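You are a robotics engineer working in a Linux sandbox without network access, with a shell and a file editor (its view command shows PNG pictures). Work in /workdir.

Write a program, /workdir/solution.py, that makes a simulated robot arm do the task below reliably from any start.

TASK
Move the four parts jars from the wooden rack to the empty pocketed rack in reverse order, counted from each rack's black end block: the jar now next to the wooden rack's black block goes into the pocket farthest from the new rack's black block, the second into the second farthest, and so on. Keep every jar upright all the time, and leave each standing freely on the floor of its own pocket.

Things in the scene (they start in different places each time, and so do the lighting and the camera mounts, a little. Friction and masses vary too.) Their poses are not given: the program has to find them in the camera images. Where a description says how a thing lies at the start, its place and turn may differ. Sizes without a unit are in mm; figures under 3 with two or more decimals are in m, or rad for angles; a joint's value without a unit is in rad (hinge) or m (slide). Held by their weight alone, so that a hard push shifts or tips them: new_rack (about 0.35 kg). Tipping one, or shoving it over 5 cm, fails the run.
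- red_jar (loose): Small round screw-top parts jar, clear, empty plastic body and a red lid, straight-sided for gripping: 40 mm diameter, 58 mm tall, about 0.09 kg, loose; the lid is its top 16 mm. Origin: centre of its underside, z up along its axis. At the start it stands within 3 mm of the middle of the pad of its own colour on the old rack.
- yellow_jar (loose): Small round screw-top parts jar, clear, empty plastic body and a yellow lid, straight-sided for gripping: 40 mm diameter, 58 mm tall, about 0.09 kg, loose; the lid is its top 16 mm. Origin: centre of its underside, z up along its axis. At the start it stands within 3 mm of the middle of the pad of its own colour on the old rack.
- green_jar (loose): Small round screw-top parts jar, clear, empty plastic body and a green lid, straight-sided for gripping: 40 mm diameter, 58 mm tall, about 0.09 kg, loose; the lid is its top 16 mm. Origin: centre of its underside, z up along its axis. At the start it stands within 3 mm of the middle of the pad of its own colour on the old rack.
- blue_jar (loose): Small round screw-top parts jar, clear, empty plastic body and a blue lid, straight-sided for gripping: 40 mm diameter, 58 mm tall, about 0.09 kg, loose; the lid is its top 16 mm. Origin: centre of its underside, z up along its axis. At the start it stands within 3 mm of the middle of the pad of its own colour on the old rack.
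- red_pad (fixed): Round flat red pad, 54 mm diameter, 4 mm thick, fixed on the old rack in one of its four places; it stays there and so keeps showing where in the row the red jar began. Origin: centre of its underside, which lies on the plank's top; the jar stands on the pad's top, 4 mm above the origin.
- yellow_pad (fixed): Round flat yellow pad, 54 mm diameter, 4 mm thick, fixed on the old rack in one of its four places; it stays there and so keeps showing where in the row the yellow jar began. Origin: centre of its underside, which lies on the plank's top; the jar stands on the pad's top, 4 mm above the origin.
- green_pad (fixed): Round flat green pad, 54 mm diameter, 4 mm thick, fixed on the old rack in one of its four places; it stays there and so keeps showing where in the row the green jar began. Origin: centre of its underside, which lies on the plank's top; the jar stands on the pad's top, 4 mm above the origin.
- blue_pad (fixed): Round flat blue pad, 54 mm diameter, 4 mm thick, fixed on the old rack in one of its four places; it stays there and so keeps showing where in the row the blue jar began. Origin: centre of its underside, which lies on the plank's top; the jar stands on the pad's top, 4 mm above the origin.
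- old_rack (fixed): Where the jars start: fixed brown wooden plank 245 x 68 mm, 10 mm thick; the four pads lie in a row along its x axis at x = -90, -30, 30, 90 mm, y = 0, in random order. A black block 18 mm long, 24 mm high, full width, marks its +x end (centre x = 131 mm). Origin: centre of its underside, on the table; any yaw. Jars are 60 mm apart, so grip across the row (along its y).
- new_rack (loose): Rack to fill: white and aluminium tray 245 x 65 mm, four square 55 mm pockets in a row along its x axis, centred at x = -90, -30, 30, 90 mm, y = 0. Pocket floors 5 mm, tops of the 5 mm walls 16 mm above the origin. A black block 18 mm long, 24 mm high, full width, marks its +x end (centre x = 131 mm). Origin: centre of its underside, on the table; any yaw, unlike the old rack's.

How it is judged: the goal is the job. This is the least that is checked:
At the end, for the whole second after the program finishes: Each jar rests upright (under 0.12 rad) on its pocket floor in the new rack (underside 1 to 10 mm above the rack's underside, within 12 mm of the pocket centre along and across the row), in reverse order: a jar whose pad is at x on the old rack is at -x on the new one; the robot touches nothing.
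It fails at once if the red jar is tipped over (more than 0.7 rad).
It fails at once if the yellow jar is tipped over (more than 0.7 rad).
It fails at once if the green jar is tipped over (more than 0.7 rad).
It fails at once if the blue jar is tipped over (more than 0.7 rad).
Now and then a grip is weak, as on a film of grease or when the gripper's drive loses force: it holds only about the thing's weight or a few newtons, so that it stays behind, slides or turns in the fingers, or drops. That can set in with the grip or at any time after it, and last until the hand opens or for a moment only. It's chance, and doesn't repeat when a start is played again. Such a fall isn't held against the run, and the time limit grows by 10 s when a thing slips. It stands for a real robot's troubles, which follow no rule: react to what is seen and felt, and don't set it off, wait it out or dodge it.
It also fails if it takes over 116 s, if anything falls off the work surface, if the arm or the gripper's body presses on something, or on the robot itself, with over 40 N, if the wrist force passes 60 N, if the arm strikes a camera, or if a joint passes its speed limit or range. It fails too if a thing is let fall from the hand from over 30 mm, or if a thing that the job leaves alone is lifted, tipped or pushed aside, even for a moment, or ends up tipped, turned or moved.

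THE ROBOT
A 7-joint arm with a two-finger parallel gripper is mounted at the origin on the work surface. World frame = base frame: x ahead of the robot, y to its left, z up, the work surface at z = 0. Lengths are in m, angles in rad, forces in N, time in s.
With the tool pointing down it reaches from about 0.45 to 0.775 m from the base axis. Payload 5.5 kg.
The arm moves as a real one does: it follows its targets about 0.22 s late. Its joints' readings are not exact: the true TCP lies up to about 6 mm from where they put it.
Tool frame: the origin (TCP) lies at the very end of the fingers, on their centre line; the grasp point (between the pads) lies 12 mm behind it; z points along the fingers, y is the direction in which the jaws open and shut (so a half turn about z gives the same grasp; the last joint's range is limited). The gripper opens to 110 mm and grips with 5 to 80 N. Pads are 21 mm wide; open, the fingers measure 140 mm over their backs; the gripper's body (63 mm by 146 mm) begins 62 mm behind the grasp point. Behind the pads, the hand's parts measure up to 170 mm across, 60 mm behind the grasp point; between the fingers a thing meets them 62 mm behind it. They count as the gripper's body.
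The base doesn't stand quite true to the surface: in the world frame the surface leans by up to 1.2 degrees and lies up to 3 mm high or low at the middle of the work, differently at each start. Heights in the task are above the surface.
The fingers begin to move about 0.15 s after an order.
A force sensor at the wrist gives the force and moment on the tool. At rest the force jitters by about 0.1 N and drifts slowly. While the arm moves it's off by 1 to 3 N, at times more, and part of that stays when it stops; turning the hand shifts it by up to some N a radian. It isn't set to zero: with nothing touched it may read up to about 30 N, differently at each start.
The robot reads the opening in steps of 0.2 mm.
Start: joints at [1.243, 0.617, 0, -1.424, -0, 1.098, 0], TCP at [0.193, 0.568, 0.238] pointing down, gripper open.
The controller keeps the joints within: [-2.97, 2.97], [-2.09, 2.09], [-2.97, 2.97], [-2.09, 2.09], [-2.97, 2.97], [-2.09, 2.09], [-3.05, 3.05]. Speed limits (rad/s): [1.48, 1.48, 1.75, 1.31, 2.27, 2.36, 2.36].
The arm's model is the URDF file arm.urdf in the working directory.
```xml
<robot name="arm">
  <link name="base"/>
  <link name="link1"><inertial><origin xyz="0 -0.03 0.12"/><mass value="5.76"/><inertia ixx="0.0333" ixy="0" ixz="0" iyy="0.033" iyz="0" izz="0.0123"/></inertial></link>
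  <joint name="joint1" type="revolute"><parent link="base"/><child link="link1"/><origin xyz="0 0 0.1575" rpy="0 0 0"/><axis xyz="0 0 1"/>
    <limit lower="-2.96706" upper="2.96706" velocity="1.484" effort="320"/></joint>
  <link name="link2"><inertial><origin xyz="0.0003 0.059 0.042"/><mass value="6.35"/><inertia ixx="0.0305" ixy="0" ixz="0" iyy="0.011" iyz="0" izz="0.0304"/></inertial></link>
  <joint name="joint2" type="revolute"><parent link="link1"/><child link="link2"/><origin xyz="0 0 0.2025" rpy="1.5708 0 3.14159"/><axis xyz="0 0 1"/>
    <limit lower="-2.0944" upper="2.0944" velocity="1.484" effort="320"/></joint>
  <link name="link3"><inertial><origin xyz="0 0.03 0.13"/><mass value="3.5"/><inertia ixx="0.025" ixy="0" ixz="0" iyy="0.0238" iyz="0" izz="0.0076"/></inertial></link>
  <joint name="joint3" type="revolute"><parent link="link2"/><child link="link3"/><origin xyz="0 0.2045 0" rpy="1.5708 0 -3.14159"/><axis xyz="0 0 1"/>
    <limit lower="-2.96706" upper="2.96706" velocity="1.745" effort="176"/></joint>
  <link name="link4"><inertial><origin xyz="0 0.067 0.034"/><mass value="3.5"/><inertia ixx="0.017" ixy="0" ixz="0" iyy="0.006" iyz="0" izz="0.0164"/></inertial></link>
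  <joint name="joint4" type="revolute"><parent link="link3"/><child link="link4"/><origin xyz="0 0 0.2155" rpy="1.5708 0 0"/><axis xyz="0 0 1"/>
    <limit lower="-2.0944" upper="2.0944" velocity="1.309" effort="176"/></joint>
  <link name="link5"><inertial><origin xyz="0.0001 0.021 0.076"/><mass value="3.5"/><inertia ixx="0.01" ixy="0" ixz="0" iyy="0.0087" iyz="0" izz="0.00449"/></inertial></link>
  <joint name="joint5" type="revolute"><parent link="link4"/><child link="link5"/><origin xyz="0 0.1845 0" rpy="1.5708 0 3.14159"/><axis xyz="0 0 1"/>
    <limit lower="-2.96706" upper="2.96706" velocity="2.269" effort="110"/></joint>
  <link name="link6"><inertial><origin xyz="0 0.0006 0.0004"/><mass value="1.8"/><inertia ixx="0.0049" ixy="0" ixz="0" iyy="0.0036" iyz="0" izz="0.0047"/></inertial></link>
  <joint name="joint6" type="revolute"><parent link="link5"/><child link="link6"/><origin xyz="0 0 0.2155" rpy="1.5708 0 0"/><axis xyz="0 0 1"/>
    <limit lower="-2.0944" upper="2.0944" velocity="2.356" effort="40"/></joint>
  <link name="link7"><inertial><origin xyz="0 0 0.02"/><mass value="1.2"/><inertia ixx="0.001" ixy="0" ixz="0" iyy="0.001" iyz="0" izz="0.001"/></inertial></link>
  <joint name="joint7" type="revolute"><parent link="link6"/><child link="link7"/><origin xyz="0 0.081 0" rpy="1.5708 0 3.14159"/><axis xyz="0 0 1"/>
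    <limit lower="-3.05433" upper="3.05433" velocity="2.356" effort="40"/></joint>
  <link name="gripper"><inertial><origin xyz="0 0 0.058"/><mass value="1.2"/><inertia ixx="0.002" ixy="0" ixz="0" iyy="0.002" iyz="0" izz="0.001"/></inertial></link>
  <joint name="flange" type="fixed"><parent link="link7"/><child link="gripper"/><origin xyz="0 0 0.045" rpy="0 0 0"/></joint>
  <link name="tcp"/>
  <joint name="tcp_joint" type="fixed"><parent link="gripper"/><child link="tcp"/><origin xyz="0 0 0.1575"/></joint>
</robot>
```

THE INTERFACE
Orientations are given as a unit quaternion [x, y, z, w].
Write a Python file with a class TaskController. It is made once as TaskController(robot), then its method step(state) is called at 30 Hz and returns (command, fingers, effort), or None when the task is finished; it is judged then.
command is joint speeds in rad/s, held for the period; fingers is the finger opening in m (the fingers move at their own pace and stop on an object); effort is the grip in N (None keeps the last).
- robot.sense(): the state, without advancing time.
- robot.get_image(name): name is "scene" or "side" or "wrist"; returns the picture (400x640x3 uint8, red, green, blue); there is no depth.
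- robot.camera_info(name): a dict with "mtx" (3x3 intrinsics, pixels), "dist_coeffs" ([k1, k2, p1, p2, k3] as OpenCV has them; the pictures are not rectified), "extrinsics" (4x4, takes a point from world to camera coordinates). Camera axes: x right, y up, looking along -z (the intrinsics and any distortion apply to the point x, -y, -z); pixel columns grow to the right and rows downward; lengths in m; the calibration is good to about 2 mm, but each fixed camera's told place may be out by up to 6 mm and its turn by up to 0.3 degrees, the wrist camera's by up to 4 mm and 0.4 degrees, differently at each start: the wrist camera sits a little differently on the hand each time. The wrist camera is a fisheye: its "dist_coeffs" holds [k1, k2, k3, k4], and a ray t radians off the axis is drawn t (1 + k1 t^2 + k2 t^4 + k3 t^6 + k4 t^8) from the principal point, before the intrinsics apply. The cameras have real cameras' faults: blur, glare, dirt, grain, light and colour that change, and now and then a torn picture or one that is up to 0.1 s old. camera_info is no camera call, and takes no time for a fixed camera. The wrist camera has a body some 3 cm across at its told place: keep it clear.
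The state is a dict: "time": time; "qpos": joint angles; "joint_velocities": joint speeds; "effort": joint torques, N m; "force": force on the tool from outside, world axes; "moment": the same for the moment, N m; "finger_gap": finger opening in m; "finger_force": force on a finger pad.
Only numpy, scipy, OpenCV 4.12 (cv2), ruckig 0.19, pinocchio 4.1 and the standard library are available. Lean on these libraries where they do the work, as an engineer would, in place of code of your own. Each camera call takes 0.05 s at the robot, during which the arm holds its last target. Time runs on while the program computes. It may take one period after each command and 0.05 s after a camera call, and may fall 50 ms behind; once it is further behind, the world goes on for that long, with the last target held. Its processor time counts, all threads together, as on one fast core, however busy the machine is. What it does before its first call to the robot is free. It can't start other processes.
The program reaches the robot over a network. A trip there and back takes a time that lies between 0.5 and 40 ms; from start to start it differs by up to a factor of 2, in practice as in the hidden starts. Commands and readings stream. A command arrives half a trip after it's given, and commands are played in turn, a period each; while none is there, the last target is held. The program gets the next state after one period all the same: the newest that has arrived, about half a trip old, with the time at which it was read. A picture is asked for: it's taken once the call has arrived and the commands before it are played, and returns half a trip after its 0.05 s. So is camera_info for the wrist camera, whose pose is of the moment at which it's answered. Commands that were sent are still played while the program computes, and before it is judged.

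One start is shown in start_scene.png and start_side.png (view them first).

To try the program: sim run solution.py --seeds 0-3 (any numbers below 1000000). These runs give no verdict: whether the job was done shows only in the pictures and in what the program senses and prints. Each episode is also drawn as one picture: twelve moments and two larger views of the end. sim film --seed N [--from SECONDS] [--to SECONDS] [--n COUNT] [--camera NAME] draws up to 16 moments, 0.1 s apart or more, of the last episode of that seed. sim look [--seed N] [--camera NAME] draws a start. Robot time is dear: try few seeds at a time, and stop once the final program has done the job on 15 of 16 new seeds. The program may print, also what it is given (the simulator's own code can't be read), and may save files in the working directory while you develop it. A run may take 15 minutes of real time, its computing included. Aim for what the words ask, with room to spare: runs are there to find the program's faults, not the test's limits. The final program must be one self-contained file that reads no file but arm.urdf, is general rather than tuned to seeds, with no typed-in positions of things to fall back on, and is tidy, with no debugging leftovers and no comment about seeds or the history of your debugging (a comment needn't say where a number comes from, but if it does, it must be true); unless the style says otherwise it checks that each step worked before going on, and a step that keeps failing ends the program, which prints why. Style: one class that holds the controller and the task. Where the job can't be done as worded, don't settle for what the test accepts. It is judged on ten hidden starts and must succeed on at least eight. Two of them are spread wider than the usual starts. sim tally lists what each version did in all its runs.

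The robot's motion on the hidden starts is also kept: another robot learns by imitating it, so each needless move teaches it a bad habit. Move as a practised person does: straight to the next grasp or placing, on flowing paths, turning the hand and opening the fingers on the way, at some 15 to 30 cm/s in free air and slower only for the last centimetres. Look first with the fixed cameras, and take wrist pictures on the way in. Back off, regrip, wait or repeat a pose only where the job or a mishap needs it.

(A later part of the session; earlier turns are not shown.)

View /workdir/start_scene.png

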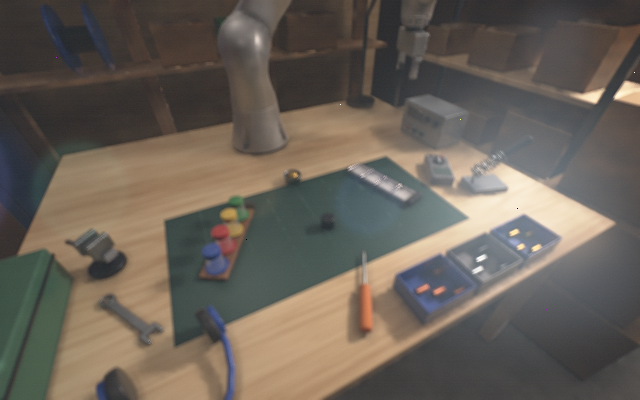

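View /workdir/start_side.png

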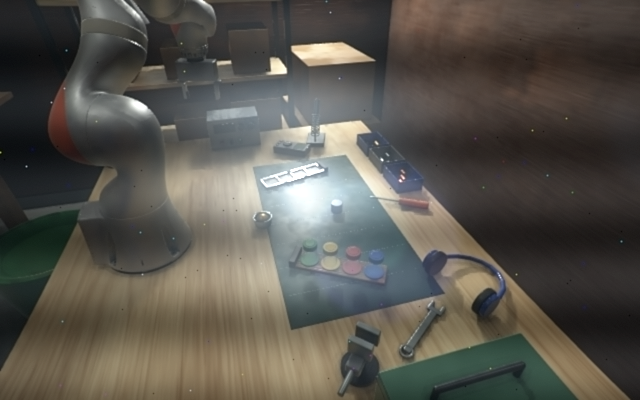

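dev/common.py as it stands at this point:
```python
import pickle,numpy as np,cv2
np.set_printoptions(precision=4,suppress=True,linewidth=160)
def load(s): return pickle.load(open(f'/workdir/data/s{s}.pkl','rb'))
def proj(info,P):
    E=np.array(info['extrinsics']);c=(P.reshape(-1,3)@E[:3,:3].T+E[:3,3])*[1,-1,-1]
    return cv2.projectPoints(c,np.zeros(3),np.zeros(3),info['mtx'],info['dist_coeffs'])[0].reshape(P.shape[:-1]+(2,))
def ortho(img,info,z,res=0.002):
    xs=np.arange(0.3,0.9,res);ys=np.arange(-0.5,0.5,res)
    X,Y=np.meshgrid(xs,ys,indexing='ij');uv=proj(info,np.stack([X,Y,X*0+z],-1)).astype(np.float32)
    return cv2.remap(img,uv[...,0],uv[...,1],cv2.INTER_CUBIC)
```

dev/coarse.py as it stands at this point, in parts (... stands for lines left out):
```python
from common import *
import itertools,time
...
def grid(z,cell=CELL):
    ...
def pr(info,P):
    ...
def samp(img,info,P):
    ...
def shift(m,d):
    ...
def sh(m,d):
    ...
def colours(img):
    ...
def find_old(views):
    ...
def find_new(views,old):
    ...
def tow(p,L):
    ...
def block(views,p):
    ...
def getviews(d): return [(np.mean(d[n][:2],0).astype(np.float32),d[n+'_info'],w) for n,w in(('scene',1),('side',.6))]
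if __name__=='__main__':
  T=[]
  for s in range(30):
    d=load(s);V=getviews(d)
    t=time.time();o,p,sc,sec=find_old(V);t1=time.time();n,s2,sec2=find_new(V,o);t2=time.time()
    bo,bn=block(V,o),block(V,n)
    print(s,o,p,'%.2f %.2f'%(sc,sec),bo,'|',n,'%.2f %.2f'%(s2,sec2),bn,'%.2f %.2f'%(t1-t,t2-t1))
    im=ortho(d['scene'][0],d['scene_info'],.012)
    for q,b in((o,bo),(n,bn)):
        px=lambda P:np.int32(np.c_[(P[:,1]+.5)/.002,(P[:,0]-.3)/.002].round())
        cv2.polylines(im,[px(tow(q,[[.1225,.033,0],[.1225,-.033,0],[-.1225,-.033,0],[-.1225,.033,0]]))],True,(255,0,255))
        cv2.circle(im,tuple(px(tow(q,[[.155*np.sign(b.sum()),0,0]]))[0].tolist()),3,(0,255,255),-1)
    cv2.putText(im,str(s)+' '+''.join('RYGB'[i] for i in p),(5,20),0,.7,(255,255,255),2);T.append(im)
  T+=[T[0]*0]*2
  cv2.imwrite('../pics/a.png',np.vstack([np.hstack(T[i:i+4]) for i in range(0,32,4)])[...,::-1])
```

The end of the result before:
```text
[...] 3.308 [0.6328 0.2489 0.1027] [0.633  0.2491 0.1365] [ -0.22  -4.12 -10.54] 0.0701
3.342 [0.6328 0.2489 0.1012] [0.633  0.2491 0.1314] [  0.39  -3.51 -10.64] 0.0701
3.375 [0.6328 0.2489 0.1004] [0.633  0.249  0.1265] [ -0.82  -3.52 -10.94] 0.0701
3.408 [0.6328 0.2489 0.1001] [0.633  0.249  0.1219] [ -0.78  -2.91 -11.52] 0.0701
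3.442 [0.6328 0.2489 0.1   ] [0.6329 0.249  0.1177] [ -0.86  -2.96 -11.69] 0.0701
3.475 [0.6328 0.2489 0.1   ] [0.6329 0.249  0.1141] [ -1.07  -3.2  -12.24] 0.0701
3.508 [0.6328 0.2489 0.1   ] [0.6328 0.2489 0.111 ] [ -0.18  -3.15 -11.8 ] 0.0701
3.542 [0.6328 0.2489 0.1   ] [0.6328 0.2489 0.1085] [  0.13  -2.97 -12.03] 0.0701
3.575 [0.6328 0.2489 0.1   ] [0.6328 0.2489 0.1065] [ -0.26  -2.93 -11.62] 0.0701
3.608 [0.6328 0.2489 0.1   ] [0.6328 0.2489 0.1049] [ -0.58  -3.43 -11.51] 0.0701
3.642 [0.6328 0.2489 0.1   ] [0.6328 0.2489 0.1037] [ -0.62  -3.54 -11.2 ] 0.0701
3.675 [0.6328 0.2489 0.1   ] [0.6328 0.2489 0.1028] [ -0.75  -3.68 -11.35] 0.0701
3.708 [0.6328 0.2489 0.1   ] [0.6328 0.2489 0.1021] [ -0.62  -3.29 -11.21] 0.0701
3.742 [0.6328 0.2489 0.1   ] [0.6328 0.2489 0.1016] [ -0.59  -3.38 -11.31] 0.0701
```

```bash
cd /workdir/dev; cat > vis.py <<'E'
import itertools
from types import SimpleNamespace
import cv2
import numpy as np
import pinocchio as pin
SLOTS = np.array([-0.09, -0.03, 0.03, 0.09])
JAR_RADIUS, JAR_HEIGHT, LID_HEIGHT = 0.020, 0.058, 0.016
RACK_END, BLOCK_END, BLOCK_TOP = 0.1225, 0.140, 0.024
PLANK_TOP, PAD_TOP, PAD_RADIUS = 0.010, 0.014, 0.027
POCKET_FLOOR, WALL_TOP, POCKET_HALF = 0.005, 0.016, 0.0275
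UP=np.array([0,0,1.])
class V:
    @staticmethod
    def lens(info, fisheye):
        mtx, dist = np.array(info["mtx"], float), np.array(info["dist_coeffs"], float)
        if fisheye:
            pinhole = mtx + [[0, 0, 60], [0, 0, 20], [0, 0, 0]]
            maps = cv2.fisheye.initUndistortRectifyMap(mtx, dist, np.eye(3), pinhole, (760, 420), cv2.CV_16SC2)
        else:
            pinhole = mtx
            maps = cv2.initUndistortRectifyMap(mtx, dist, None, pinhole, (640, 400), cv2.CV_16SC2)
        return pinhole, maps
    @staticmethod
    def make_view(image, pinhole, maps, pose):
        image = cv2.remap(image, *maps, cv2.INTER_LINEAR, borderMode=cv2.BORDER_REPLICATE).astype(np.float32)
        smooth = cv2.GaussianBlur(cv2.sqrt(image + 8), (0, 0), 1.0)
        gx, gy = cv2.Sobel(smooth, -1, 1, 0), cv2.Sobel(smooth, -1, 0, 1)
        xx, yy, xy = (cv2.transform(p, np.ones((1, 3))) for p in (gx * gx, gy * gy, gx * gy))
        energy = xx + yy
        level = energy + 3 * np.median(energy[::8, ::8]) + 0.5 * cv2.blur(energy, (9, 9)) + 0.05
        edges = cv2.merge([(xx - yy) / level, 2 * xy / level])
        matrix = pinhole @ np.diag([1, -1, -1]) @ np.linalg.inv(pose)[:3]
        return SimpleNamespace(image=image, edges=edges, matrix=matrix, eye=pose[:3, 3], focal=pinhole[0,0])
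    @staticmethod
    def project(view, points):
        p = points @ view.matrix[:, :3].T + view.matrix[:, 3]
        return p[..., :2] / np.maximum(p[..., 2:], 1e-3)
    @staticmethod
    def placed(pose, points):
        return np.asarray(points) @ pin.utils.rotate("z", pose[3]).T + pose[:3]
    @staticmethod
    def line(a, b, pitch=0.006):
        p = np.linspace(a, b, 2 + int(np.linalg.norm(np.subtract(b, a)) / pitch))
        return np.stack([p[:-1], p[1:]], 1)
    @staticmethod
    def arc(centre, radius, middle=0.0, half=np.pi, count=32):
        a = middle + np.linspace(-half, half, count + 1)
        p = centre + radius * np.c_[np.cos(a), np.sin(a), 0 * a]
        return np.stack([p[:-1], p[1:]], 1)
    def plank(self):
        w=.034
        e=[self.line([-RACK_END,s*w,PLANK_TOP],[RACK_END,s*w,PLANK_TOP]) for s in(-1,1)]
        e+=[self.line([s*RACK_END,-w,PLANK_TOP],[s*RACK_END,w,PLANK_TOP]) for s in(-1,1)]
        e+=[self.arc([x,0,PAD_TOP],PAD_RADIUS) for x in SLOTS]
        return np.vstack(e)
    def tray(self):
        w=.0325;h=POCKET_HALF;z=WALL_TOP
        e=[self.line([-RACK_END,s*w,z],[RACK_END,s*w,z]) for s in(-1,1)]
        e+=[self.line([s*RACK_END,-w,z],[s*RACK_END,w,z],.003) for s in(-1,1)]
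        for x in SLOTS:
            for s in(-1,1):
                e+=[self.line([x+s*h,-h,z],[x+s*h,h,z]),self.line([x-h,s*h,z],[x+h,s*h,z],.012)]
        return np.vstack(e)
    def block(self,s,w):
        z=BLOCK_TOP
        return np.vstack([self.line([s*BLOCK_END,-w,z],[s*BLOCK_END,w,z],.003)]+[self.line([s*(RACK_END+.003),y,z],[s*BLOCK_END,y,z],.002) for y in(-w,w)])
    def scores(self, view, outline, pivot, offsets, blur):
        ends = self.project(view, outline)
        mid = outline.mean(1)
        uv = self.project(view, mid)
        angle = 2 * np.arctan2(*(ends[:, 1] - ends[:, 0]).T[::-1])
        wanted = -np.c_[np.cos(angle), np.sin(angle)].ravel()
        moves = [*np.eye(3), np.cross(UP, mid - pivot)]
        flow = np.array([(self.project(view, mid + 1e-3 * m) - uv).ravel() * 1e3 for m in moves])
        where = (np.float32(offsets) @ np.float32(flow) + np.float32(uv.ravel())).reshape(len(offsets), -1, 2)
        found = cv2.remap(cv2.GaussianBlur(view.edges, (0, 0), blur), where, None, cv2.INTER_LINEAR)
        return found.reshape(len(offsets), -1) @ np.float32(wanted) / len(mid)
    def align(self, view, outline, pose, span):
        pose = np.array(pose); start=pose.copy()
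        centre = self.placed(pose, outline).mean((0, 1))
        ray = centre - view.eye
        pixel = np.linalg.norm(ray) / view.focal
        size = np.linalg.norm(outline.std((0, 1)))
        step = 3 * pixel * np.array([1, 1, 0.7*np.linalg.norm(ray) / size, 0.7 / size])
        span=np.array(span)
        step = np.minimum(step, np.maximum(span,1e-9))
        counts = np.round(span / step).astype(int)
        total=np.zeros(4)
        for blur in (2.0, 1.2, 0.8, 0.8):
            grid = np.stack(np.meshgrid(*[np.arange(-n, n + 1) for n in counts]), -1).reshape(-1, 4) * step
            offsets = grid.copy()
            offsets[:, :2] += np.outer(grid[:, 2], ray[:2] / ray[2])
            world = self.placed(pose, outline)
            centre = world.mean((0, 1))
            score = self.scores(view, world, centre, offsets, blur)
            best = np.argmax(score - 0.02 * (((grid+total) / np.maximum(span, 1e-9)) ** 2).sum(1))
            total+=grid[best]
            pose[:3] = self.placed(np.r_[centre,0] + offsets[best], pose[:3] - centre)
            pose[3] += offsets[best, 3]
            step, counts = step / 2.7, 2 * (span > 0)
        return pose, float(score[best])
    def visible(self, view, outline, balls):
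        mid=outline.mean(1);uv=self.project(view,mid)
        ok=(uv>4).all(1)&(uv<[756,375]).all(1)
        ray=mid-view.eye;d=np.linalg.norm(ray,axis=1);ray/=d[:,None]
        for c,r in balls:
            t=ray@(c-view.eye)
            ok&=~((np.sum((c-view.eye)**2)-t*t<r*r)&(t<d))
        return ok
    def lid(self,view,base):
        to=view.eye-base
        return np.vstack([self.arc([0,0,JAR_HEIGHT],JAR_RADIUS,count=40),self.arc([0,0,JAR_HEIGHT-LID_HEIGHT],JAR_RADIUS,np.arctan2(to[1],to[0]),1.3,20)])
E
cat > t1.py <<'E'
from common import *
from vis import *
import time
cv2.setNumThreads(1)
m=pin.buildModelFromUrdf('../arm.urdf');d=m.createData();f=m.getFrameId('tcp')
def fk(q): pin.framesForwardKinematics(m,d,q);return d.oMf[f].homogeneous.copy()
v=V();T=[]
def draw(im,view,o,c):
    for p in v.project(view,o.mean(1)): cv2.circle(im,tuple(np.int32((p+.5)*1.5*16-8).tolist()),16,c,-1,cv2.LINE_AA,4)
for s in range(8):
    L=pickle.load(open(f'../data/h{s}.pkl','rb'))
    X=np.linalg.inv(L['T0'])@np.linalg.inv(L['wi']['extrinsics']);K,maps=v.lens(L['wi'],True)
    for i in(1,2,4,5):
        p=L['pics'][i];t=time.time()
        view=v.make_view(p['im'],K,maps,fk(p['st']['qpos']-.05*p['st']['joint_velocities'])@X);t1=time.time()
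        k=L['o'] if i<3 else L['n'];pose=np.array([k[0],k[1],0,k[2]]);o=v.plank() if i<3 else v.tray()
        balls=[(v.placed(pose,[x,0,.064]),.022) for x in SLOTS] if i<3 else []
        o=o[v.visible(view,v.placed(pose,o),balls)]
        q,sc=v.align(view,o,pose,[.022,.022,.012,.08]);t2=time.time()
        im=cv2.resize(view.image.astype(np.uint8),None,fx=1.5,fy=1.5);draw(im,view,v.placed(q,o),(255,0,255))
        txt=''
        for e in(-1,1):
            b=v.block(e,.034 if i<3 else .0325)
            if v.visible(view,v.placed(q,b),balls).all():
                txt+=' blk%+d %.2f'%(e,v.align(view,b,q,[.001,.001,0,0])[1]);draw(im,view,v.placed(q,b),(0,255,255))
                if i<3:
                    base=v.placed(q,[e*.09,0,PAD_TOP]);l=v.lid(view,base);j,sj=v.align(view,l,np.r_[base,0],[.006,.006,0,0]);draw(im,view,v.placed(j,l),(255,255,255));txt+=' lid %s %s %.2f'%(j[:3],(j[:2]-base[:2])*1e3,sj)
        print(s,i,q,(q-pose)*1e3//1,'%.2f'%sc,txt,'%.3f %.3f'%(t1-t,t2-t1))
        if i in(1,2,4): T.append(im[130:600,410:730])
cv2.imwrite('../pics/a.png',np.vstack([np.hstack(T[i:i+6]) for i in range(0,24,6)])[...,::-1])
E
OMP_NUM_THREADS=1 python t1.py
```

View /workdir/pics/a.png

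```text
0 1 [0.4846 0.2887 0.0097 0.0872] [  4. -12.   9.  17.] 0.69  blk+1 0.11 lid [0.5726 0.294  0.0237] [-1.7316 -2.4608] 0.49 0.070 0.104
0 2 [0.4848 0.2888 0.0086 0.0884] [  4. -12.   8.  18.] 0.66  blk+1 0.14 lid [0.5726 0.2943 0.0226] [-1.7972 -2.381 ] 0.44 0.024 0.072
0 4 [ 0.4715 -0.1593  0.0049  1.4231] [  3.  -4.   4. -43.] 0.42  blk-1 0.13 0.016 0.099
0 5 [ 0.472  -0.1569  0.0014  1.4248] [  4.  -1.   1. -42.] 0.40  blk-1 0.22 0.017 0.073
1 1 [ 0.611  -0.1092  0.0014  2.7994] [-6. -2.  1.  6.] 0.72  blk-1 0.05 lid [ 0.6972 -0.1378  0.0154] [1.3849 1.65  ] 0.51 0.018 0.055
1 2 [ 0.6113 -0.1088 -0.0006  2.8007] [-5. -1. -1.  8.] 0.69  blk-1 0.07 lid [ 0.6973 -0.1369  0.0134] [1.2323 2.0551] 0.57 0.024 0.068
1 4 [ 0.627   0.1076 -0.0024  2.5539] [ 3. -5. -3. 40.] 0.62  blk-1 0.58 0.019 0.095
1 5 [ 0.6276  0.1073 -0.0016  2.5537] [ 3. -5. -2. 40.] 0.60  blk-1 0.56 0.021 0.090
2 1 [0.559  0.1824 0.0037 0.5567] [ -1. -14.   3. -72.] 0.69  blk+1 0.02 lid [0.6335 0.2289 0.0177] [-1.8962 -1.0891] 0.57 0.030 0.063
2 2 [0.5587 0.1829 0.0028 0.5588] [ -2. -14.   2. -70.] 0.68  blk+1 0.17 lid [0.6331 0.2295 0.0168] [-1.9264 -1.1007] 0.55 0.022 0.065
2 4 [ 0.5949 -0.1833 -0.0009  0.3271] [ -6. -12.  -1.  12.] 0.70  blk+1 0.21 0.022 0.086
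2 5 [ 0.5951 -0.1829 -0.001   0.3281] [ -5. -11.  -2.  13.] 0.67  blk+1 0.16 0.026 0.099
3 1 [ 0.5419 -0.0929  0.0018  0.5027] [-7. -1.  1. 14.] 0.67  blk+1 0.42 lid [ 0.6189 -0.0494  0.0158] [-1.8068  0.0918] 0.59 0.025 0.066
3 2 [ 0.5429 -0.092   0.0022  0.4998] [-6.  0.  2. 11.] 0.64  blk+1 0.41 lid [ 0.6199 -0.049   0.0162] [-2.0313 -0.1164] 0.56 0.025 0.067
3 4 [0.5183 0.2657 0.0007 0.989 ] [ -6. -11.   0.  -6.] 0.61  blk+1 0.14 0.022 0.082
3 5 [0.5184 0.2656 0.0012 0.988 ] [ -6. -11.   1.  -7.] 0.61  blk+1 0.11 0.020 0.081
4 1 [0.5812 0.0891 0.0029 0.4931] [ 5. -7.  2.  4.] 0.73  blk+1 0.14 lid [0.6608 0.1329 0.0169] [0.3077 1.2011] 0.43 0.023 0.049
4 2 [0.5816 0.0896 0.0008 0.4964] [ 5. -7.  0.  7.] 0.72  blk+1 0.22 lid [0.6603 0.1335 0.0148] [-0.4339  1.0361] 0.44 0.017 0.048
4 4 [ 0.5603 -0.1581  0.0004  1.0857] [  0. -15.   0. -14.] 0.72  blk+1 0.24 0.017 0.065
4 5 [ 0.5608 -0.1575  0.0005  1.0844] [  0. -14.   0. -16.] 0.71  blk+1 0.23 0.017 0.064
5 1 [ 0.5852 -0.2805 -0.0056  1.7757] [-11.  -1.  -6. -40.] 0.70  blk-1 0.58 lid [ 0.6051 -0.3684  0.0084] [1.5924 0.2532] 0.51 0.019 0.054
5 2 [ 0.5855 -0.2794 -0.0072  1.7764] [-11.   0.  -8. -39.] 0.64  blk-1 0.63 lid [ 0.6057 -0.3673  0.0068] [1.8499 0.1923] 0.53 0.021 0.065
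5 4 [0.6439 0.1732 0.0016 0.2696] [ 15. -11.   1.  60.] 0.71  blk+1 0.06 0.018 0.081
5 5 [0.6439 0.1732 0.0013 0.2665] [ 15. -11.   1.  57.] 0.68  blk+1 0.07 0.021 0.095
6 1 [0.5587 0.2743 0.0043 2.3358] [ -6. -14.   4. -38.] 0.59  blk-1 0.36 lid [0.6211 0.2102 0.0183] [0.0896 0.8055] 0.50 0.022 0.061
6 2 [0.5584 0.2754 0.0041 2.337 ] [ -6. -13.   4. -37.] 0.62  blk-1 0.42 lid [0.6212 0.2111 0.0181] [0.4175 0.5502] 0.59 0.023 0.074
6 4 [ 0.6579 -0.0787  0.0054  2.0552] [  5. -11.   5. -40.] 0.66  blk-1 0.50 0.024 0.097
6 5 [ 0.6579 -0.0785  0.004   2.057 ] [  5. -11.   4. -38.] 0.66  blk-1 0.56 0.037 0.097
7 1 [ 0.4848 -0.0966  0.0004  1.3975] [ 0. -5.  0.  1.] 0.68  blk-1 0.56 lid [ 0.468  -0.1867  0.0144] [-1.2162 -1.3705] 0.59 0.022 0.065
7 2 [ 0.4855 -0.0962 -0.0011  1.4007] [ 1. -5. -2.  4.] 0.69  blk-1 0.51 lid [ 0.4688 -0.1861  0.0129] [-1.4129 -1.2079] 0.61 0.028 0.071
7 4 [0.4694 0.2906 0.0066 2.0057] [  9. -22.   6. -37.] 0.68  blk-1 0.23 0.024 0.095
7 5 [0.4698 0.2902 0.0071 2.0061] [  9. -22.   7. -36.] 0.65  blk-1 0.12 0.023 0.105
```

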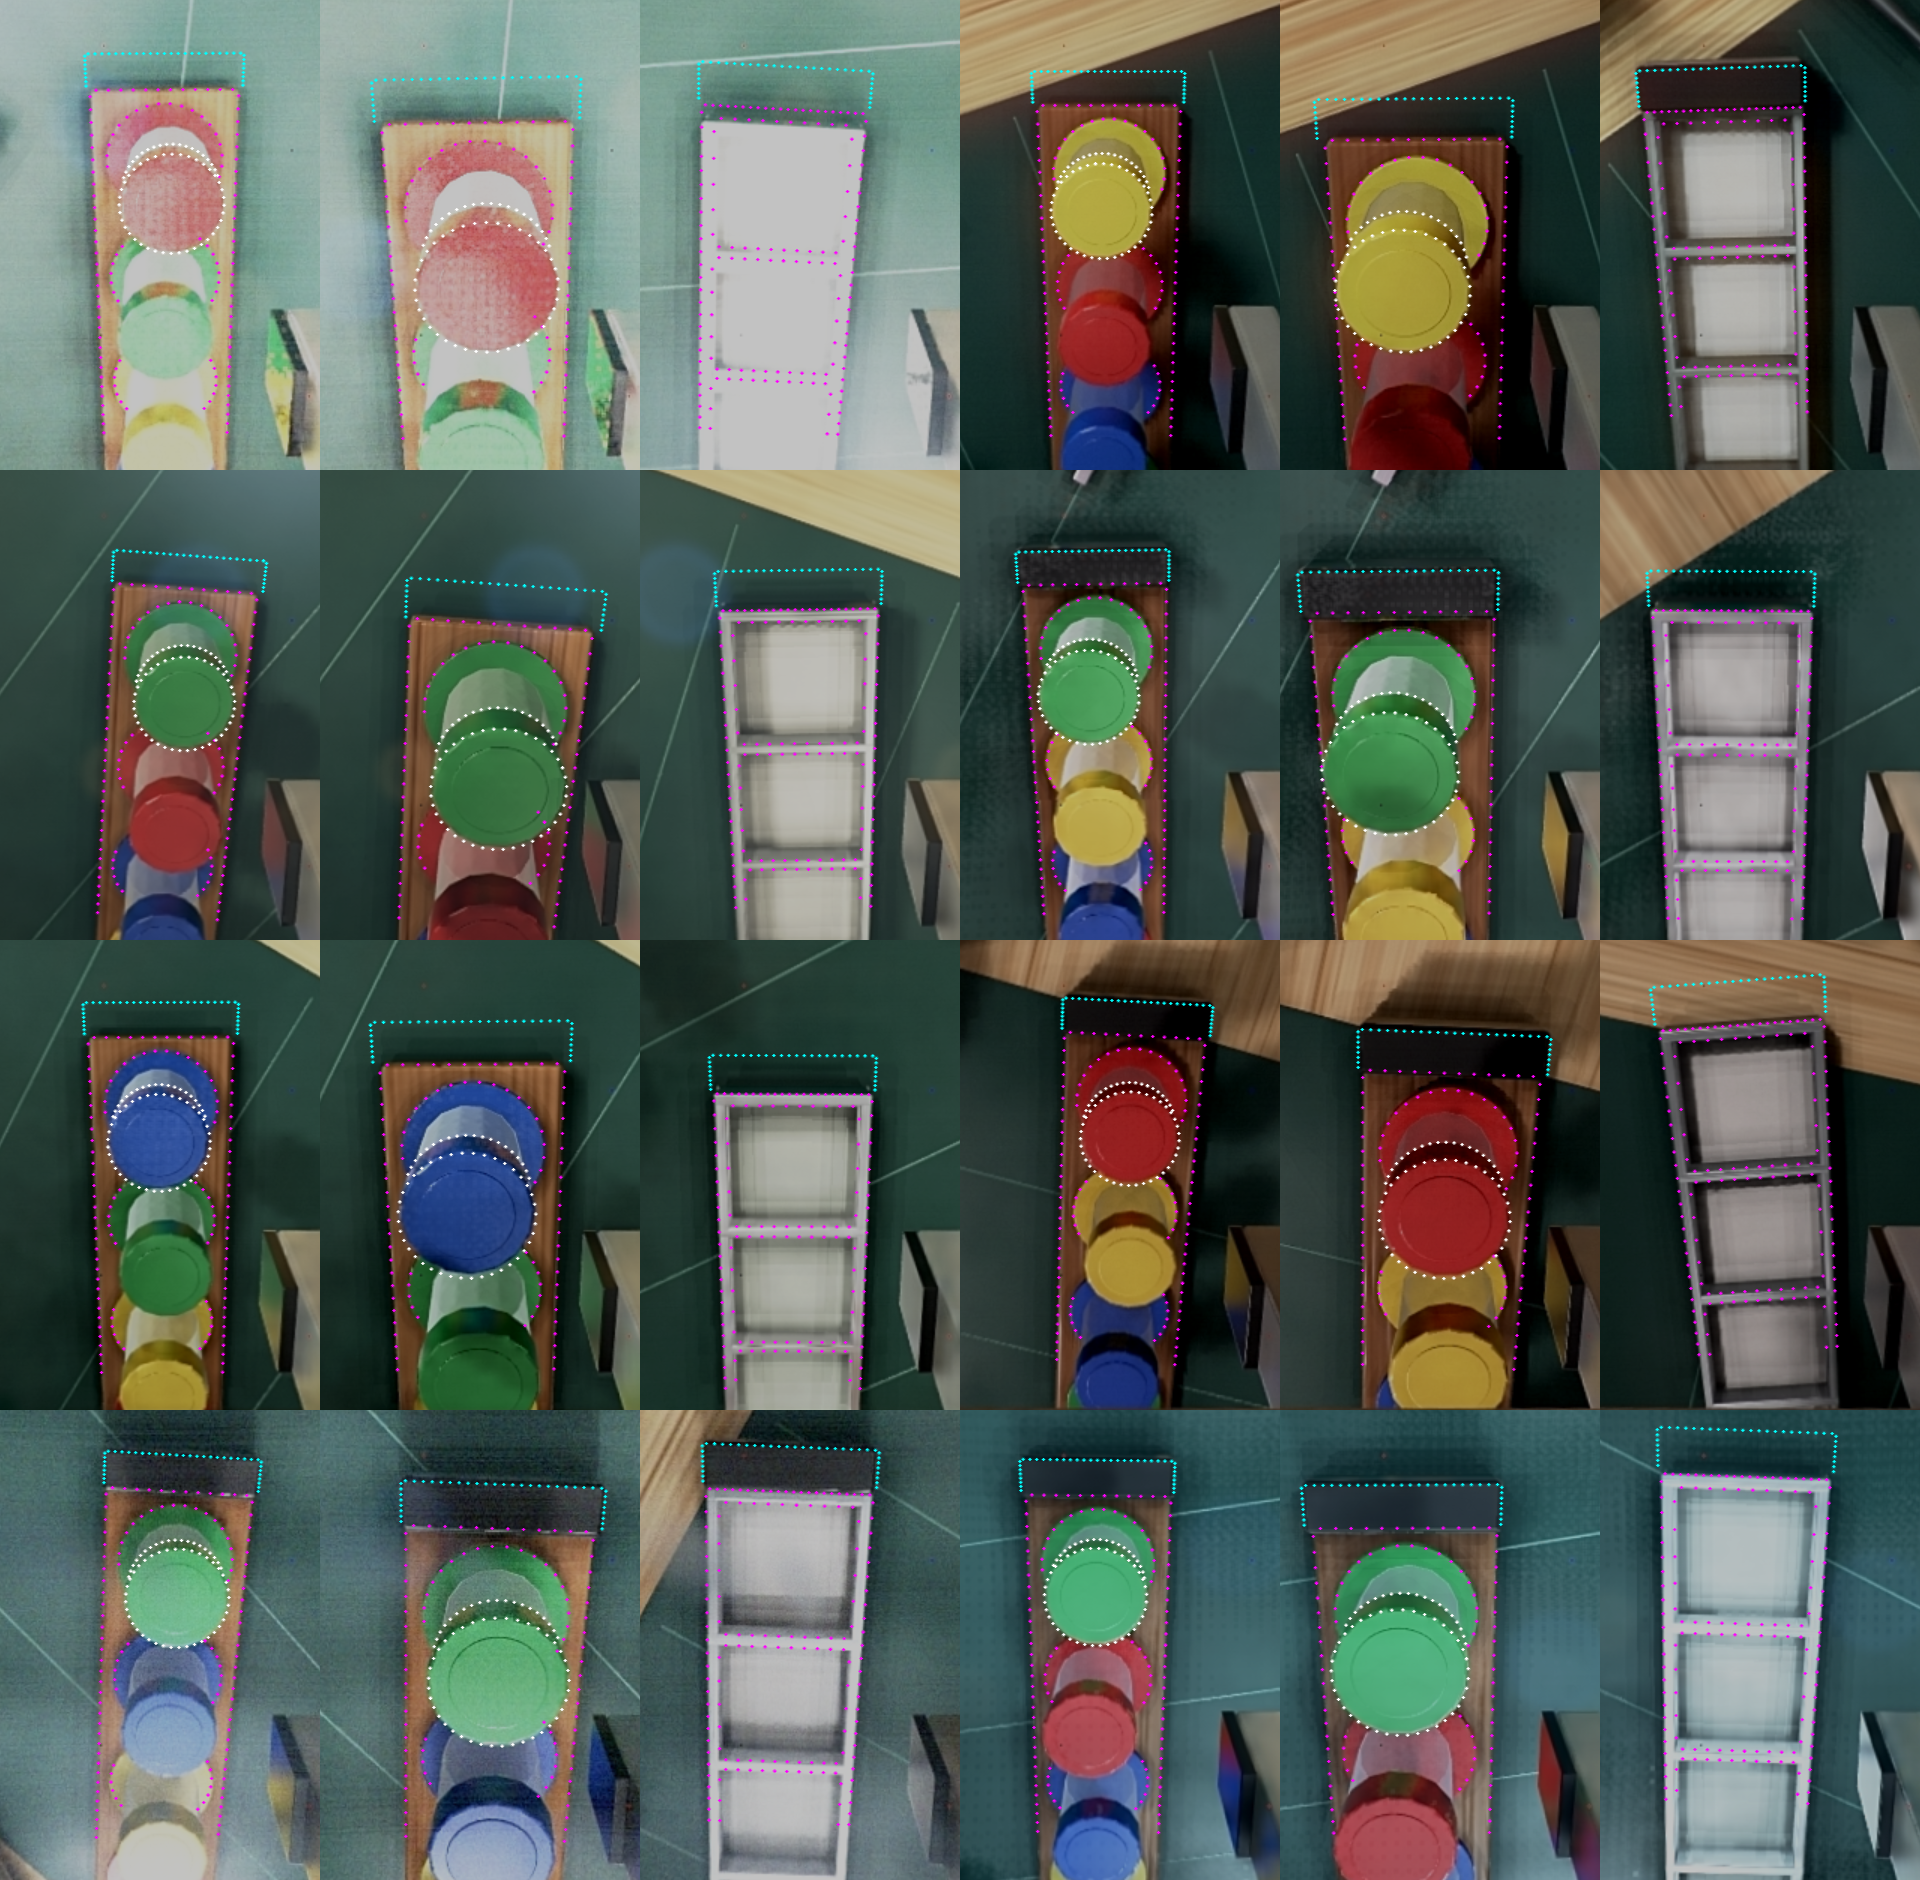

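```bash
cd /workdir/dev; python - <<'E'
s=open('vis.py').read()
s=s.replace('''        level = energy + 3 * np.median(energy[::8, ::8]) + 0.5 * cv2.blur(energy, (9, 9)) + 0.05
        edges = cv2.merge([(xx - yy) / level, 2 * xy / level])''','''        level = energy + 0.5 * cv2.blur(energy, (9, 9)) + 3 * np.median(energy[::8, ::8])
        gain = 0.5 / (level + 0.3) + 0.5 / (level + 15)
        edges = cv2.merge([(xx - yy) * gain, 2 * xy * gain])''')
s=s.replace("def tray(self):","def tray(self,eye):").replace('''        for x in SLOTS:
            for s in(-1,1):''','''        for x in SLOTS:
            far=x+h*np.sign(x-eye[0]);e+=[self.line([far,-h,POCKET_FLOOR],[far,h,POCKET_FLOOR],.012)]
            for s in(-1,1):''')
s+='''
    def box(self,x0,x1,w,z,eye,pitch=.004):
        """edges of faces turned to the eye"""
        lo,hi=np.array([min(x0,x1),-w,0]),np.array([max(x0,x1),w,z]);e=[]
        facing=np.array([eye<lo,eye>hi]);B=np.array([lo,hi])
        for ax in range(3):
            i,j=(ax+1)%3,(ax+2)%3
            for a,b in itertools.product((0,1),repeat=2):
                if facing[a,i]!=facing[b,j]:
                    P=B.copy();P[:,i]=B[a,i];P[:,j]=B[b,j];e.append(self.line(*P,pitch))
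        return e
    def contrast(self,view,edges,pose,d=1.5):
        out=[]
        for e in edges:
            uv=self.project(view,self.placed(pose,e));t=uv[-1,1]-uv[0,0];n=np.array([-t[1],t[0]])/np.linalg.norm(t)
            w=uv.mean(1)[:,None]+np.arange(-7,8)[:,None]*n
            pr=np.sqrt(cv2.remap(view.image,np.float32(w),None,cv2.INTER_LINEAR).mean(0)+8)
            g=pr[2:]-pr[:-2]
            out.append(np.linalg.norm(g[4:9]-(g[1:6]+g[7:12])/2,axis=1).max())
        return np.array(out)
'''
open('vis.py','w').write(s)
s=open('t1.py').read()
s=s.replace("v.tray()","v.tray((view.eye-pose[:3])@pin.utils.rotate('z',pose[3]))")
s=s.replace("                if i<3:","                txt+=str(v.contrast(view,[b[:-16],b[-16:-8],b[-8:]],q).round(2))\n                if i<3:")
open('t1.py','w').write(s)
E
OMP_NUM_THREADS=1 python t1.py | cut -c1-170
cat > t2.py <<'E'
from common import *
from vis import *
import coarse
lab='-+ +- -- +- -- -- -- -+ +- ++ -+ -- -- -- ++ -- -+ -+ -+ -+ ++ -- ++ -- +- -+ +- -- -+ --'.split()
v=V();R=[]
for s in range(30):
    d=load(s);Vs=coarse.getviews(d);o,p,_,_=coarse.find_old(Vs);n,_,_=coarse.find_new(Vs,o)
    views=[v.make_view(im,*v.lens(i,False),np.linalg.inv(i['extrinsics'])) for im,i,w in Vs]
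    for r,k in enumerate((o,n)):
        pose=np.array([k[0],k[1],0,k[2]]);tr=1 if lab[s][r]=='+' else -1;f=[];txt=''
        for view in views:
            eye=(view.eye-pose[:3])@pin.utils.rotate('z',pose[3]);w=.034 if r==0 else .0325
            if r==0: m=np.vstack([v.plank()]+[v.arc([x,0,.068],.021) for x in SLOTS])
            else: m=np.vstack(v.box(-RACK_END,RACK_END,w,WALL_TOP,eye)+[v.tray(eye)[::2]])
            q,sc=v.align(view,m,pose,[.02,.02,0,.08]);txt+=' %s %.2f'%(((q-pose)*1e3).round(),sc)
            b=[];c=[];h=[]
            for e in(tr,-tr):
                B=np.vstack(v.box(e*RACK_END,e*BLOCK_END,w,BLOCK_TOP,eye,.003));B2=B[np.abs(B.mean(1)[:,0])>RACK_END+.003]
                b.append(v.align(view,B2,q,[.001,.001,0,0])[1]);h.append(v.align(view,np.vstack([m,B]),q,[.008,.008,0,.02])[1]*(len(m)+len(B))/len(B))
                P=np.array([[[e*x,y,.02] for y in np.linspace(-.024,.024,9)] for x in np.linspace(.128,.136,3)]);
                sm=lambda P:np.median(cv2.remap(view.image,np.float32(v.project(view,v.placed(q,P))),None,cv2.INTER_LINEAR).reshape(-1,3),0)
                i=sm(P);O=np.array([sm(P*[1,.15,1]+[0,y,0]) for y in(-.058,.058)]+[sm(P+[e*.03,0,0])])
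                c.append(np.median(np.log((O[:,1]+10)/(i[1]+10))))
            f+=[b[0]-b[1],h[0]-h[1],c[0]-c[1]]
        R.append(f);print(s,r,np.round(f,2),txt)
R=np.array(R);print((R>0).mean(0),R.mean(0),R.std(0));np.save('R.npy',R)
E
OMP_NUM_THREADS=1 python t2.py
```

```text
0 1 [0.4846 0.2887 0.0097 0.0872] [  4. -12.   9.  17.] 0.62  blk+1 0.04[0.39 0.27 0.26] lid [0.5726 0.294  0.0237] [-1.7316 -2.4608] 0.41 0.042 0.088
0 2 [0.4847 0.2888 0.0086 0.0884] [  4. -12.   8.  18.] 0.59  blk+1 0.03[0.09 0.31 0.31] lid [0.5726 0.2943 0.0226] [-1.752  -2.3815] 0.37 0.024 0.077
0 4 [ 0.4723 -0.1531  0.0058  1.4249] [  4.   2.   5. -42.] 0.36  blk-1 0.14[0.23 0.67 0.19] 0.020 0.118
0 5 [ 0.4727 -0.1525  0.0037  1.4251] [  4.   3.   3. -41.] 0.38  blk-1 0.17[0.32 0.38 0.24] 0.019 0.121
1 1 [ 0.611  -0.1092  0.0014  2.7994] [-6. -2.  1.  6.] 0.67  blk-1 0.04[0.16 0.4  0.34] lid [ 0.6972 -0.1378  0.0154] [1.4023 1.65  ] 0.46 0.021 0.058
1 2 [ 0.6113 -0.1088 -0.0006  2.8003] [-5. -1. -1.  7.] 0.65  blk-1 0.05[0.14 0.3  0.28] lid [ 0.6974 -0.137   0.0134] [1.3148 1.9859] 0.52 0.017 0.053
1 4 [ 0.6271  0.1076 -0.002   2.5536] [ 3. -5. -3. 40.] 0.58  blk-1 0.55[3.81 8.96 2.16] 0.023 0.084
1 5 [ 0.6276  0.1074 -0.0014  2.553 ] [ 3. -5. -2. 39.] 0.57  blk-1 0.54[4.17 7.92 0.97] 0.017 0.084
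2 1 [0.559  0.1824 0.0037 0.5567] [ -1. -14.   3. -72.] 0.63  blk+1 -0.01[0.13 0.11 0.29] lid [0.6335 0.2289 0.0177] [-1.8962 -1.0891] 0.51 0.023 0.056
2 2 [0.5587 0.1829 0.0028 0.5588] [ -2. -14.   2. -70.] 0.62  blk+1 0.08[0.12 0.09 0.67] lid [0.6332 0.2295 0.0168] [-1.8575 -1.1696] 0.49 0.022 0.062
2 4 [ 0.5949 -0.1833 -0.0009  0.3273] [ -6. -12.  -1.  13.] 0.65  blk+1 0.10[0.23 0.39 0.19] 0.023 0.089
2 5 [ 0.5951 -0.1828 -0.001   0.3283] [ -5. -11.  -2.  14.] 0.62  blk+1 0.08[0.16 0.5  0.48] 0.022 0.092
3 1 [ 0.542  -0.0928  0.0022  0.5027] [-6. -1.  2. 14.] 0.62  blk+1 0.35[3.99 3.36 0.83] lid [ 0.6191 -0.0493  0.0162] [-1.8037  0.0916] 0.54 0.031 0.069
3 2 [ 0.5432 -0.0918  0.0025  0.4998] [-5.  0.  2. 11.] 0.61  blk+1 0.34[3.32 4.01 1.04] lid [ 0.6199 -0.049   0.0165] [-2.2591 -0.2527] 0.52 0.022 0.055
3 4 [0.5187 0.2664 0.0049 0.9877] [ -6. -10.   4.  -8.] 0.58  blk+1 0.10[0.42 0.87 0.95] 0.017 0.089
3 5 [0.5186 0.266  0.0037 0.987 ] [ -6. -10.   3.  -8.] 0.56  blk+1 0.06[0.29 0.78 0.47] 0.017 0.120
4 1 [0.5812 0.0891 0.0029 0.4931] [ 5. -7.  2.  4.] 0.70  blk+1 0.06[0.33 0.35 0.35] lid [0.6608 0.1329 0.0169] [0.3077 1.2011] 0.39 0.030 0.066
4 2 [0.5816 0.0896 0.0008 0.4964] [ 5. -7.  0.  7.] 0.69  blk+1 0.10[0.15 0.42 0.26] lid [0.6603 0.1335 0.0148] [-0.4339  1.0361] 0.41 0.026 0.065
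4 4 [ 0.5603 -0.1583  0.      1.0855] [  0. -15.   0. -15.] 0.65  blk+1 0.12[0.33 0.37 0.7 ] 0.024 0.083
4 5 [ 0.5608 -0.1575  0.0003  1.0855] [  0. -14.   0. -15.] 0.64  blk+1 0.12[0.26 0.64 0.59] 0.021 0.097
5 1 [ 0.5852 -0.2805 -0.0056  1.7757] [-11.  -1.  -6. -40.] 0.66  blk-1 0.55[7.24 1.21 7.18] lid [ 0.6051 -0.3684  0.0084] [1.5924 0.2532] 0.46 0.024 0.067
5 2 [ 0.5855 -0.2797 -0.0075  1.7764] [-11.   0.  -8. -39.] 0.62  blk-1 0.60[5.97 2.41 6.79] lid [ 0.6057 -0.3672  0.0065] [1.8018 0.5197] 0.50 0.021 0.068
5 4 [0.6439 0.1732 0.002  0.2694] [ 15. -11.   1.  59.] 0.67  blk+1 0.04[0.34 0.55 0.12] 0.028 0.100
5 5 [0.6439 0.1732 0.0017 0.266 ] [ 15. -11.   1.  56.] 0.64  blk+1 0.05[0.2  0.67 0.13] 0.034 0.099
6 1 [0.5588 0.2742 0.0043 2.3358] [ -6. -14.   4. -38.] 0.53  blk-1 0.31[3.45 2.08 2.33] lid [0.6212 0.2103 0.0183] [0.     0.9579] 0.45 0.029 0.065
6 2 [0.5585 0.2753 0.0043 2.337 ] [ -6. -13.   4. -37.] 0.56  blk-1 0.37[4.11 2.32 3.87] lid [0.6213 0.211  0.0183] [0.4169 0.4832] 0.53 0.024 0.070
6 4 [ 0.6579 -0.0787  0.0052  2.0551] [  5. -11.   5. -40.] 0.61  blk-1 0.46[5.02 5.91 2.87] 0.036 0.108
6 5 [ 0.658  -0.0785  0.0044  2.0564] [  6. -11.   4. -38.] 0.61  blk-1 0.51[7.15 6.02 4.31] 0.024 0.102
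7 1 [ 0.4848 -0.0966  0.      1.3975] [ 0. -5.  0.  1.] 0.61  blk-1 0.47[3.45 0.99 2.7 ] lid [ 0.468  -0.1865  0.014 ] [-1.309  -1.2818] 0.55 0.020 0.051
7 2 [ 0.4855 -0.0961 -0.0014  1.4007] [ 1. -5. -2.  4.] 0.63  blk-1 0.43[4.51 0.93 1.18] lid [ 0.4688 -0.186   0.0126] [-1.4152 -1.162 ] 0.57 0.018 0.057
7 4 [0.4693 0.2906 0.0061 2.0051] [  9. -22.   6. -37.] 0.61  blk-1 0.15[0.45 1.2  0.31] 0.017 0.074
7 5 [0.4698 0.2902 0.0075 2.0057] [  9. -22.   7. -37.] 0.59  blk-1 0.07[0.29 0.65 0.31] 0.017 0.086
0 0 [0.26 0.11 0.61 0.31 0.22 0.13]  [-6.  6.  0. 26.] 0.27 [ 6.  5.  0. 23.] 0.30
0 1 [-0.08 -0.23  0.04 -0.01 -0.02 -0.28]  [-4.  2.  0. -2.] 0.44 [  6.  -3.   0. -26.] 0.53
1 0 [-0.23 -0.15 -0.9   0.11  0.04 -0.6 ]  [ 8. -1.  0. 24.] 0.40 [-0. -4.  0.  0.] 0.43
1 1 [0.32 0.21 0.56 0.35 0.31 0.92]  [12. -6.  0. 49.] 0.49 [ -4. -20.   0.  18.] 0.32
2 0 [ 0.09  0.14  0.26  0.47  0.26 -0.7 ]  [-7.  3.  0. 36.] 0.44 [12. 10.  0. 30.] 0.28
2 1 [ 0.05 -0.01  0.02  0.26  0.21 -0.44]  [-0. -1.  0. 30.] 0.53 [ 5.  2.  0. 32.] 0.42
3 0 [ 0.37  0.29  0.25  0.19  0.12 -0.01]  [-0.  3.  0. 34.] 0.36 [ 1.  4.  0. 25.] 0.32
3 1 [ 0.19  0.35  0.56  0.23  0.11 -0.54]  [-6. -5.  0. 15.] 0.42 [ 0.  2.  0. 23.] 0.40
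4 0 [ 0.08 -0.    0.12  0.4   0.22 -0.18]  [-4.  6.  0. 17.] 0.42 [7. 2. 0. 0.] 0.30
4 1 [-0.   -0.16  0.09  0.37  0.3   0.13]  [ -8.   1.   0. -12.] 0.46 [ 8. -1.  0. -4.] 0.51
5 0 [0.44 0.25 0.85 0.41 0.34 1.1 ]  [0. 4. 0. 2.] 0.37 [-14.  -8.   0.  -7.] 0.22
5 1 [ 0.02 -0.01 -0.02  0.25  0.19  0.17]  [ 5. -5.  0. 13.] 0.38 [  8.   3.   0. -26.] 0.29
6 0 [0.12 0.02 0.2  0.37 0.4  1.36]  [-14.  -2.   0. -15.] 0.26 [ -2.  -3.   0. -22.] 0.23
6 1 [ 0.14  0.06 -0.07  0.35  0.38  0.75]  [ 3. -4.  0. -8.] 0.47 [ 13.   5.   0. -31.] 0.42
7 0 [ 0.18  0.08  0.11  0.12  0.08 -0.19]  [-4.  0.  0. 19.] 0.42 [ 1.  6.  0. 17.] 0.33
7 1 [0.27 0.19 1.07 0.26 0.16 1.12]  [ -4.  -4.   0. -23.] 0.43 [ 11.   1.   0. -22.] 0.34
8 0 [ 0.02 -0.01  0.01  0.12  0.02  0.46]  [  9.   2.   0. -23.] 0.31 [-2.  0.  0. -4.] 0.19
8 1 [0.27 0.36 0.11 0.15 0.28 0.17]  [  6.  -4.   0. -17.] 0.51 [  2.  -7.   0. -26.] 0.39
9 0 [ 0.34  0.36  0.16 -0.03  0.08 -0.42]  [ 3. -1.  0.  3.] 0.41 [3. 4. 0. 9.] 0.23
9 1 [0.27 0.18 0.35 0.26 0.05 0.3 ]  [ 4. -1.  0. -9.] 0.45 [ -5.  -5.   0. -49.] 0.32
10 0 [ 0.14  0.08  0.19  0.19  0.17 -0.12]  [-4.  0.  0.  4.] 0.40 [4. 9. 0. 7.] 0.22
10 1 [ 0.04  0.03  0.2  -0.05  0.02  0.09]  [-7.  2.  0. 16.] 0.48 [ -1.  14.   0. -24.] 0.35
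11 0 [ 0.1   0.04  0.13  0.24  0.1  -0.21]  [  2.   1.   0. -18.] 0.49 [ 3. 19.  0.  0.] 0.24
11 1 [ 0.07 -0.    0.3  -0.29  0.03  1.16]  [ 3.  5.  0. 30.] 0.46 [-3.  3.  0. 43.] 0.29
12 0 [0.47 0.22 0.71 0.43 0.2  1.05]  [ 3. -4.  0.  8.] 0.35 [-4.  4.  0.  9.] 0.39
12 1 [ 0.06  0.05  0.12  0.33  0.26 -0.11]  [  9.  -3.   0. -13.] 0.38 [-3.  7.  0.  3.] 0.41
13 0 [ 0.37  0.18  0.2   0.37  0.18 -0.59]  [  1.   3.   0. -28.] 0.42 [  2.   2.   0. -34.] 0.24
13 1 [ 0.1   0.11  0.46 -0.22 -0.08  0.18]  [-2. -3.  0.  9.] 0.36 [4. 4. 0. 4.] 0.38
14 0 [ 0.07  0.04 -0.06  0.25  0.09  0.08]  [4. 2. 0. 9.] 0.32 [  6.  -8.   0. -32.] 0.22
14 1 [ 0.07 -0.01  0.19  0.02 -0.06 -0.44]  [-4.  8.  0. 10.] 0.43 [-2. -8.  0. -4.] 0.33
15 0 [ 0.08  0.13  0.31  0.15  0.2  -0.04]  [3. 1. 0. 6.] 0.43 [ 3.  3.  0. 11.] 0.35
15 1 [0.13 0.21 0.5  0.24 0.14 0.25]  [-3. -1.  0. 21.] 0.53 [-2.  1.  0. 10.] 0.38
16 0 [ 0.17  0.28 -0.01  0.25  0.17 -0.37]  [ 3.  1.  0. -4.] 0.34 [ 1.  1.  0. 11.] 0.37
16 1 [0.37 0.19 0.5  0.33 0.19 0.87]  [-1.  2.  0. 18.] 0.40 [-4.  3.  0. 19.] 0.36
17 0 [0.29 0.12 0.32 0.16 0.2  0.3 ]  [-11.  -2.   0.   4.] 0.35 [-3.  5.  0. 30.] 0.38
17 1 [0.05 0.2  0.18 0.   0.07 0.04]  [ 4.  3.  0. 30.] 0.49 [ 1.  3.  0. 26.] 0.47
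18 0 [ 0.17  0.09  0.54  0.38  0.25 -0.44]  [  3.   0.   0. -27.] 0.30 [ -2.   6.   0. -18.] 0.24
18 1 [ 0.15  0.17  0.1  -0.01  0.04  0.12]  [  1.  -3.   0. -58.] 0.32 [ -1.   4.   0. -15.] 0.32
19 0 [ 0.24  0.14  0.13  0.33  0.26 -0.24]  [ -2.   0.   0. -20.] 0.37 [ 6.  4.  0. -7.] 0.37
19 1 [0.35 0.29 0.03 0.36 0.32 1.06]  [-1. -2.  0.  0.] 0.48 [15.  8.  0. -7.] 0.40
20 0 [0.48 0.38 0.07 0.07 0.04 0.1 ]  [-3.  2.  0.  4.] 0.36 [1. 4. 0. 9.] 0.37
20 1 [0.01 0.18 0.82 0.22 0.1  0.19]  [-7.  2.  0. 28.] 0.42 [ 5. -1.  0. 30.] 0.31
21 0 [0.38 0.15 0.06 0.45 0.23 0.02]  [0. 1. 0. 0.] 0.31 [  4.  -3.   0. -11.] 0.35
21 1 [0.27 0.18 0.83 0.35 0.25 0.24]  [-13. -10.   0.  13.] 0.34 [-3. -7.  0. 11.] 0.47
22 0 [ 0.27  0.27  0.14  0.05 -0.02  0.58]  [ -5.  -1.   0. -12.] 0.39 [  0.   2.   0. -11.] 0.40
22 1 [ 0.    0.03  0.52 -0.05 -0.08  0.06]  [-13.  13.   0. -23.] 0.42 [ -2.  13.   0. -41.] 0.47
23 0 [ 0.26  0.11  0.26  0.38  0.24 -0.84]  [ -1.   6.   0. -34.] 0.37 [ -3.   3.   0. -37.] 0.31
23 1 [0.06 0.1  0.35 0.47 0.37 0.05]  [-4. -3.  0.  9.] 0.45 [ 6. -1.  0. 17.] 0.53
24 0 [0.53 0.54 0.12 0.36 0.11 0.13]  [-0.  4.  0. 41.] 0.40 [-6. -6.  0. 41.] 0.43
24 1 [ 0.35  0.11  0.63  0.03  0.   -0.76]  [-6. -2.  0. 36.] 0.37 [-1.  3.  0. 26.] 0.41
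25 0 [ 0.19  0.18  0.04  0.14  0.12 -0.54]  [-1. -7.  0. 11.] 0.24 [ 3. 10.  0. 11.] 0.32
25 1 [-0.12 -0.16 -0.02  0.13  0.14 -0.64]  [-15.  -1.   0.  19.] 0.51 [-2.  8.  0. 16.] 0.49
26 0 [ 0.38  0.19  0.13  0.23  0.01 -0.59]  [1. 0. 0. 4.] 0.38 [-11. -19.   0.  11.] 0.19
26 1 [0.3  0.16 0.66 0.39 0.32 0.18]  [ 4.  3.  0. 15.] 0.47 [ 4. -2.  0.  8.] 0.35
27 0 [ 0.36  0.26  0.19  0.38  0.26 -0.02]  [ 1.  2.  0. 12.] 0.36 [-3.  1.  0. 15.] 0.39
27 1 [ 0.06  0.08 -0.25  0.17  0.19  0.28]  [-5. -4.  0. 18.] 0.42 [  2.  -5.   0. -19.] 0.47
28 0 [-0.02 -0.02 -0.27  0.33  0.33 -0.28]  [-3.  5.  0.  6.] 0.38 [ 5.  2.  0. 15.] 0.35
28 1 [0.33 0.22 0.61 0.48 0.21 0.46]  [ 4. -0.  0. -3.] 0.45 [ 3.  0.  0. 15.] 0.44
29 0 [0.42 0.35 0.18 0.31 0.24 0.26]  [ 5. -1.  0. 15.] 0.29 [-2.  6.  0. 11.] 0.18
29 1 [ 0.04  0.19 -0.06  0.02  0.09 -0.05]  [-2. -3.  0. 20.] 0.38 [ 7. 10.  0. 22.] 0.38
[0.9167 0.8167 0.85   0.8833 0.9167 0.5667] [0.1861 0.1343 0.2404 0.2222 0.1607 0.0792] [0.1614 0.1417 0.3146 0.1703 0.1193 0.5194]
```

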